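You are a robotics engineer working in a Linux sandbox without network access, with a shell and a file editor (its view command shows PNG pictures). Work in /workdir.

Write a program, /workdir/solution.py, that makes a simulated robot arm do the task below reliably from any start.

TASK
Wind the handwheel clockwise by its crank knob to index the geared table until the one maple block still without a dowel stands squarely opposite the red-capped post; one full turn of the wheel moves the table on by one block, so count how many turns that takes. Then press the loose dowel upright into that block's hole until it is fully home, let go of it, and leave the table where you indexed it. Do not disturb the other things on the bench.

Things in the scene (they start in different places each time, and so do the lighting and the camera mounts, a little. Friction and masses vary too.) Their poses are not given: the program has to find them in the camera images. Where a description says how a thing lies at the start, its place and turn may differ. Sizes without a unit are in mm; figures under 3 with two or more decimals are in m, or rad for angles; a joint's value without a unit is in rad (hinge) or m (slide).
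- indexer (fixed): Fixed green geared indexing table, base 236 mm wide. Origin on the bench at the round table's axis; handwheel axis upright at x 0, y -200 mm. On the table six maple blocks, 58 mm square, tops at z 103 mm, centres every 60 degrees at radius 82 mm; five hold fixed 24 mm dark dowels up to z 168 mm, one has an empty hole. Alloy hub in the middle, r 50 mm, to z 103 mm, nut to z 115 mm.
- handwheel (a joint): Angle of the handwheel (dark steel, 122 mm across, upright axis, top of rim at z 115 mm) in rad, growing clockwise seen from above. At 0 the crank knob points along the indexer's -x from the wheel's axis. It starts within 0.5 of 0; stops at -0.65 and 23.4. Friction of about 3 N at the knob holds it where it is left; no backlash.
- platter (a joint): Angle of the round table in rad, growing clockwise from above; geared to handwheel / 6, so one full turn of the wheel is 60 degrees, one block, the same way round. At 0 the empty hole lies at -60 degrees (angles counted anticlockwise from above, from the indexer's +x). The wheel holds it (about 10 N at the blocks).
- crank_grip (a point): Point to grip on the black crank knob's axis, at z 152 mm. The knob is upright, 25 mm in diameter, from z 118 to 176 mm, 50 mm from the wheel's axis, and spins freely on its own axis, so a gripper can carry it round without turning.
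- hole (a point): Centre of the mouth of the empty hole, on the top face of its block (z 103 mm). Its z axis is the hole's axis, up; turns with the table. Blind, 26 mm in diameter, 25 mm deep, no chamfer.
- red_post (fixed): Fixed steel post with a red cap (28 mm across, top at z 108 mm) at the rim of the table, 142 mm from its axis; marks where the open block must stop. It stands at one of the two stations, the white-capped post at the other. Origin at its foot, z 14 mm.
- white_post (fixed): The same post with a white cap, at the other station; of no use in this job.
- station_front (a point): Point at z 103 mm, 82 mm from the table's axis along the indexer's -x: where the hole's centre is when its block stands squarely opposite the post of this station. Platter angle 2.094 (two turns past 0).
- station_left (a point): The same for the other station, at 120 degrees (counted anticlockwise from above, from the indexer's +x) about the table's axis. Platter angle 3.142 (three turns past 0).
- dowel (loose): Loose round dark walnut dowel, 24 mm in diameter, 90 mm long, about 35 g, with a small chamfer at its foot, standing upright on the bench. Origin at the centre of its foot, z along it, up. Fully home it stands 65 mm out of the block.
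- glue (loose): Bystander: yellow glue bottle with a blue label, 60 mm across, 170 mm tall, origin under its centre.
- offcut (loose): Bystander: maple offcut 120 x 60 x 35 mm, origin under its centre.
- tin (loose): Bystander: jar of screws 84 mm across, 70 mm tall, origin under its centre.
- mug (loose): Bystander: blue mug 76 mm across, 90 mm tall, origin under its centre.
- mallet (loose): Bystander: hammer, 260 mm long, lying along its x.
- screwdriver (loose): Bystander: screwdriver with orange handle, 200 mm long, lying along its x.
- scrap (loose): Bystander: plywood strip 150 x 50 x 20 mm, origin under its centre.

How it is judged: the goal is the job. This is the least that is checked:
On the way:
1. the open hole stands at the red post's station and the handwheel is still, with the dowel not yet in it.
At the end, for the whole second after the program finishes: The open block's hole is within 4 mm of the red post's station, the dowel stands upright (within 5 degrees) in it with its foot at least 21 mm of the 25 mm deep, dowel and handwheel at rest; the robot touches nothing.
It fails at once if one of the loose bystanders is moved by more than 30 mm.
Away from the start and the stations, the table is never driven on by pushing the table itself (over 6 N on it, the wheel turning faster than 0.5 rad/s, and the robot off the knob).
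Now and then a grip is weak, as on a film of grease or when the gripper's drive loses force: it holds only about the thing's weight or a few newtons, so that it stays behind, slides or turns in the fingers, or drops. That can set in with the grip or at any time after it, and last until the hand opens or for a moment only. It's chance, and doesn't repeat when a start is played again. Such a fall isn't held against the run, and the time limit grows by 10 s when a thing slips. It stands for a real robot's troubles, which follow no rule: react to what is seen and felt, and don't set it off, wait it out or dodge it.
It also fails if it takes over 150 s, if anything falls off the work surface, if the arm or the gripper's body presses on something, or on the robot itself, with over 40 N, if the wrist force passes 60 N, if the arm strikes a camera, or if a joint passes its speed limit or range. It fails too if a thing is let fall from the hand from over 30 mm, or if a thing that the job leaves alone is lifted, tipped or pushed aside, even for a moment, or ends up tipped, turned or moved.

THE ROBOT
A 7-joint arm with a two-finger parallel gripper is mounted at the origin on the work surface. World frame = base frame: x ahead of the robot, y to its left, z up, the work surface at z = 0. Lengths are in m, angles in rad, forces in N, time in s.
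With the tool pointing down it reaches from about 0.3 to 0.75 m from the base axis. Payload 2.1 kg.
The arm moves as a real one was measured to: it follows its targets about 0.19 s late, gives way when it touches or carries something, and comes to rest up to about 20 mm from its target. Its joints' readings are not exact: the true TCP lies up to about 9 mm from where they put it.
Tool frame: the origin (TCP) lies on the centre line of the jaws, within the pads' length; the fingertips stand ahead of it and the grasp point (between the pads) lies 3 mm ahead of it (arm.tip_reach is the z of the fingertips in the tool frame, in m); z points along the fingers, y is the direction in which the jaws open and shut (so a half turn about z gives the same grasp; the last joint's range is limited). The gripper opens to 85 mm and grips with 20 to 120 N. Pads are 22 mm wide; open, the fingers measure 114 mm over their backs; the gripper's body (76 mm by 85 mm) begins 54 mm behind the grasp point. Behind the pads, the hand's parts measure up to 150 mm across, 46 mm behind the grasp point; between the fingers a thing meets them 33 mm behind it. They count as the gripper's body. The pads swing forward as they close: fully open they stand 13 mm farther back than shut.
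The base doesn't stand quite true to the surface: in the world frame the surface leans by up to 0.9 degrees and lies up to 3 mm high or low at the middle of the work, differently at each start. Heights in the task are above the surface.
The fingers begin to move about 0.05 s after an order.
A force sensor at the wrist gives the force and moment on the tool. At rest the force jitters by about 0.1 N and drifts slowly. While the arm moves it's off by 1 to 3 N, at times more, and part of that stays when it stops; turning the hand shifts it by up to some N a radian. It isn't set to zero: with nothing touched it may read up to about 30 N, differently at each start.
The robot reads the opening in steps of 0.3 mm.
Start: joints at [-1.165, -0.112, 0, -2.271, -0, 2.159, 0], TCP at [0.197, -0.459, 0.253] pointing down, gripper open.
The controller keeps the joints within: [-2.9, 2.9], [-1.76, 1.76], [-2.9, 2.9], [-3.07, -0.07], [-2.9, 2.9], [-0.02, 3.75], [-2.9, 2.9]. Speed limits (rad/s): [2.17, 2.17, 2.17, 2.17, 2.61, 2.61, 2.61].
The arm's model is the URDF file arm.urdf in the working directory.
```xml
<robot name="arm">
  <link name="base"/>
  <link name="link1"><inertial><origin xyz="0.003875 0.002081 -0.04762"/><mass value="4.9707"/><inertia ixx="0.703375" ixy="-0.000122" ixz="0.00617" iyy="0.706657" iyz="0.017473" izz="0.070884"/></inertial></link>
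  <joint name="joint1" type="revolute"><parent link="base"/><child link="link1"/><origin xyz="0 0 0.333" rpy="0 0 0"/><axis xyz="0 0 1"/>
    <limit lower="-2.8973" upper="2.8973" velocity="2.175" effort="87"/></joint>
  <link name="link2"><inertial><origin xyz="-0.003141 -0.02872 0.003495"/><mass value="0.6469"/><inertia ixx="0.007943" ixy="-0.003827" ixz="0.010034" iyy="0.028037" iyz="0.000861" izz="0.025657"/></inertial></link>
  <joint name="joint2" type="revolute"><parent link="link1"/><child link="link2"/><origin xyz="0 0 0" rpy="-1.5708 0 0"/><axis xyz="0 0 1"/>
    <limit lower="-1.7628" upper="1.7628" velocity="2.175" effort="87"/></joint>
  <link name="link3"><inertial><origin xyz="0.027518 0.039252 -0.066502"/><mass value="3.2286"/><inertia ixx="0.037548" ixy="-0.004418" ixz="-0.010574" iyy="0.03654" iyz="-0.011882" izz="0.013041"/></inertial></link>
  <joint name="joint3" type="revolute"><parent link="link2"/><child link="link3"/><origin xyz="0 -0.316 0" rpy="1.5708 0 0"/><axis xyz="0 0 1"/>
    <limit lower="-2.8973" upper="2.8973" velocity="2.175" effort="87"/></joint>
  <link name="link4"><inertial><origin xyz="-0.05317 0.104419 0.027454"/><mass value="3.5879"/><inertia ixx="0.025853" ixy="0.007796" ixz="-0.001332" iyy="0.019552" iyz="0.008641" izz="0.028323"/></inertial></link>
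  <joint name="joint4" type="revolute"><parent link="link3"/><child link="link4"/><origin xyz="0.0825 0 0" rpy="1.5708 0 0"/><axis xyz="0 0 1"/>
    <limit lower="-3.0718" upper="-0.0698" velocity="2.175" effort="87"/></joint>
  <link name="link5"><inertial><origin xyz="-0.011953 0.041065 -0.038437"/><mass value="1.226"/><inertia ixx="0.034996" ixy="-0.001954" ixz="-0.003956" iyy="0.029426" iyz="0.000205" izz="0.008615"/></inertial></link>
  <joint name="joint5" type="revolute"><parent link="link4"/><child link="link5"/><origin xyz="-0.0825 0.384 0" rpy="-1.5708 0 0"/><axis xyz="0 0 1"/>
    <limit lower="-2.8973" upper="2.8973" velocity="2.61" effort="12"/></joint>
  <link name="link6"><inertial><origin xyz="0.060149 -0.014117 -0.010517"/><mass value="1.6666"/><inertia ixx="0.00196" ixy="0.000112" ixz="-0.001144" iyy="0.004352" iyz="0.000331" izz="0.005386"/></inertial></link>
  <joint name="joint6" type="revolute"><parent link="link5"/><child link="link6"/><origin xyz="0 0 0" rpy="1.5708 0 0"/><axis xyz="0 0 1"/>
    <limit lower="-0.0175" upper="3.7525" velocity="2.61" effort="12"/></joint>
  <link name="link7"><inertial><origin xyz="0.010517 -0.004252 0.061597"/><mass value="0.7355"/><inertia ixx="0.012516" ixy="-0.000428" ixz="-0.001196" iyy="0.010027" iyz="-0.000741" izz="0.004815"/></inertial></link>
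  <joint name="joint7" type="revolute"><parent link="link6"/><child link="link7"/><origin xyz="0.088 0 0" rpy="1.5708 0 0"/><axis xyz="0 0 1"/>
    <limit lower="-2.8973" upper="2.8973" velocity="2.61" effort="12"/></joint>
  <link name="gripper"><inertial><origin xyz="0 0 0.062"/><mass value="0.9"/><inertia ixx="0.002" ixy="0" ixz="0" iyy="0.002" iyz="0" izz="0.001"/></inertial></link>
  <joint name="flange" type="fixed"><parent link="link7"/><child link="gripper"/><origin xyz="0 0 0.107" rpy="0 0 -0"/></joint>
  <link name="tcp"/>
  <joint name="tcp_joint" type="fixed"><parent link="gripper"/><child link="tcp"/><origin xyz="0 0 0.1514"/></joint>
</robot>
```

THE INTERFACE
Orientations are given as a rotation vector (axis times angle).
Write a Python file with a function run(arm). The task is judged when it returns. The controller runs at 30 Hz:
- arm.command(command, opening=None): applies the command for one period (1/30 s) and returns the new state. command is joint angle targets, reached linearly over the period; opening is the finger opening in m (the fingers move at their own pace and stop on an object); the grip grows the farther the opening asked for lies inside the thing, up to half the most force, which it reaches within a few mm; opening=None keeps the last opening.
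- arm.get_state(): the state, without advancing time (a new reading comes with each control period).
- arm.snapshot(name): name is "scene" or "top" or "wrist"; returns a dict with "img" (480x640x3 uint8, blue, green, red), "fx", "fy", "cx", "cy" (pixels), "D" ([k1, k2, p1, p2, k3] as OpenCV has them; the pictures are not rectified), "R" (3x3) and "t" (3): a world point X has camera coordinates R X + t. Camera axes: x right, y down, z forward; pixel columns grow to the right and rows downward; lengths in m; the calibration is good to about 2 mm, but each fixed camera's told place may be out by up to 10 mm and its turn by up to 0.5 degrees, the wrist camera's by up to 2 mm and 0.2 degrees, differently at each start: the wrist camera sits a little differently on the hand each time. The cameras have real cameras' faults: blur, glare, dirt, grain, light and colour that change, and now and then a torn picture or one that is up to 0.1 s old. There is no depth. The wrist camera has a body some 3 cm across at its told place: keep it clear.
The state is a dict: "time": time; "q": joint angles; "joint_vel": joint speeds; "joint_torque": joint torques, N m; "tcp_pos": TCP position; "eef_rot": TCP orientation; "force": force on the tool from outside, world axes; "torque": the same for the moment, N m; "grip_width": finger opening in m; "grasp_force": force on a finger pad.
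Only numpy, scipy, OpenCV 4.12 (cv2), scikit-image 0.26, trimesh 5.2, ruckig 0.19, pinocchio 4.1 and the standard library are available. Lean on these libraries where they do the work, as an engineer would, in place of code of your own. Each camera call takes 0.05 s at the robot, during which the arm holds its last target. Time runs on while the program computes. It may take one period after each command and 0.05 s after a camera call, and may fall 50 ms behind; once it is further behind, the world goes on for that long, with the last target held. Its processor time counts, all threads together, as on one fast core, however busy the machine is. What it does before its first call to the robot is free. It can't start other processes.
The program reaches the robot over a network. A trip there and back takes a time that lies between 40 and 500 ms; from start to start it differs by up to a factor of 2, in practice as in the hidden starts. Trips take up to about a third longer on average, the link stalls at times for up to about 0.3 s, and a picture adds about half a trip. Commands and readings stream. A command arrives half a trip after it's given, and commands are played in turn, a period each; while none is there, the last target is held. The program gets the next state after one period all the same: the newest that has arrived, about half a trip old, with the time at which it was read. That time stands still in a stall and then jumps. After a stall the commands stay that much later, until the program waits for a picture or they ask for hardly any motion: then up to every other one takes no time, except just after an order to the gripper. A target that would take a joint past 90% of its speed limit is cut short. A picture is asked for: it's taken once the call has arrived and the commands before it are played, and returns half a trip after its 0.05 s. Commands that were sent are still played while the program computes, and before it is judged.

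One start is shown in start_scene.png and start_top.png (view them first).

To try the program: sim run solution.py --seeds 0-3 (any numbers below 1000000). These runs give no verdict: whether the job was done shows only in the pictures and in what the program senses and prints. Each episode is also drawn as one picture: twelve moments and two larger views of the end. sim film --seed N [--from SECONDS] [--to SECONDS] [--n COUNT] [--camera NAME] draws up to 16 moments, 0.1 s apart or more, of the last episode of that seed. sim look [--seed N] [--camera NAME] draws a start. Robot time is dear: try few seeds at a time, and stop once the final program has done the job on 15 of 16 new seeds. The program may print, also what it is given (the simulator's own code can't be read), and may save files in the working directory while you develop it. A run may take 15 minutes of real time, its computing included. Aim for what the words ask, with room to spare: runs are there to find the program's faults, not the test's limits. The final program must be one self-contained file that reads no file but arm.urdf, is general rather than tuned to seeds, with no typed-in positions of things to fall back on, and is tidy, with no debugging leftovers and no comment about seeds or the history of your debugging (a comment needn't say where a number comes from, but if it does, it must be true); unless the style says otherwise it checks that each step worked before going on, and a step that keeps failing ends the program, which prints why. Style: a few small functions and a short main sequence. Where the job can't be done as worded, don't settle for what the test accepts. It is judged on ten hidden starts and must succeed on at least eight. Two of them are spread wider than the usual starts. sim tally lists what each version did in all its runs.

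View /workdir/start_scene.png

View /workdir/start_top.png

```bash
cd /workdir; ls -la; sim --help; sim run --help; sim look --help; nproc; which python python3; python3 -V
```

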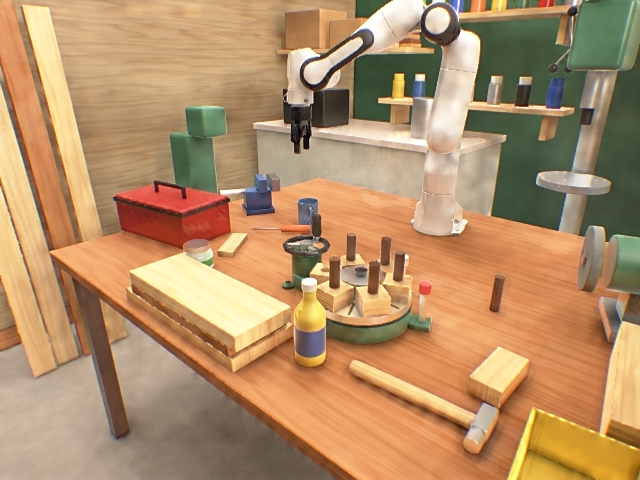

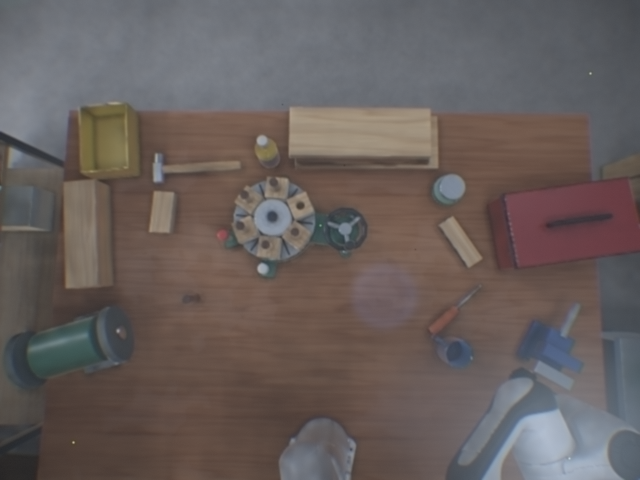

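```text
total 732
drwxr-xr-x  3 agent agent   4096 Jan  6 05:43 .
drwxr-xr-x 23 root  root    4096 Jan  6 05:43 ..
-rw-r--r--  1 agent agent   3563 Jan  1  1970 arm.urdf
drwxr-xr-x  2 agent agent   4096 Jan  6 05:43 pics
-rw-r--r--  1 agent agent 449379 Jan  1  1970 start_scene.png
-rw-r--r--  1 agent agent 280898 Jan  1  1970 start_top.png
usage: sim [-h] {run,look,film,tally} ...

positional arguments:
  {run,look,film,tally}

options:
  -h, --help            show this help message and exit
usage: sim run [-h] [--seeds SEEDS] [--film] program

positional arguments:
  program

options:
  -h, --help     show this help message and exit
  --seeds SEEDS
  --film
usage: sim look [-h] [--seed SEED] [--camera CAMERA]

options:
  -h, --help       show this help message and exit
  --seed SEED
  --camera CAMERA
4
/bin/python
/bin/python3
Python 3.13.15
```

```bash
cd /workdir; ls pics; for s in 1 2 3; do sim look --seed $s; done; sim look --seed 1 --camera wrist; sim film --help; sim tally; ls pics
```

```text
picture: /workdir/pics/look_1.png
picture: /workdir/pics/look_2.png
picture: /workdir/pics/look_3.png
picture: /workdir/pics/look_4.png
usage: sim film [-h] [--seed SEED] [--from START] [--to STOP] [--n N]
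                [--camera CAMERA]

options:
  -h, --help       show this help message and exit
  --seed SEED
  --from START
  --to STOP
  --n N
  --camera CAMERA
no runs yet
look_1.png
look_2.png
look_3.png
look_4.png
```

View /workdir/pics/look_1.png

View /workdir/pics/look_2.png

View /workdir/pics/look_3.png

View /workdir/pics/look_4.png

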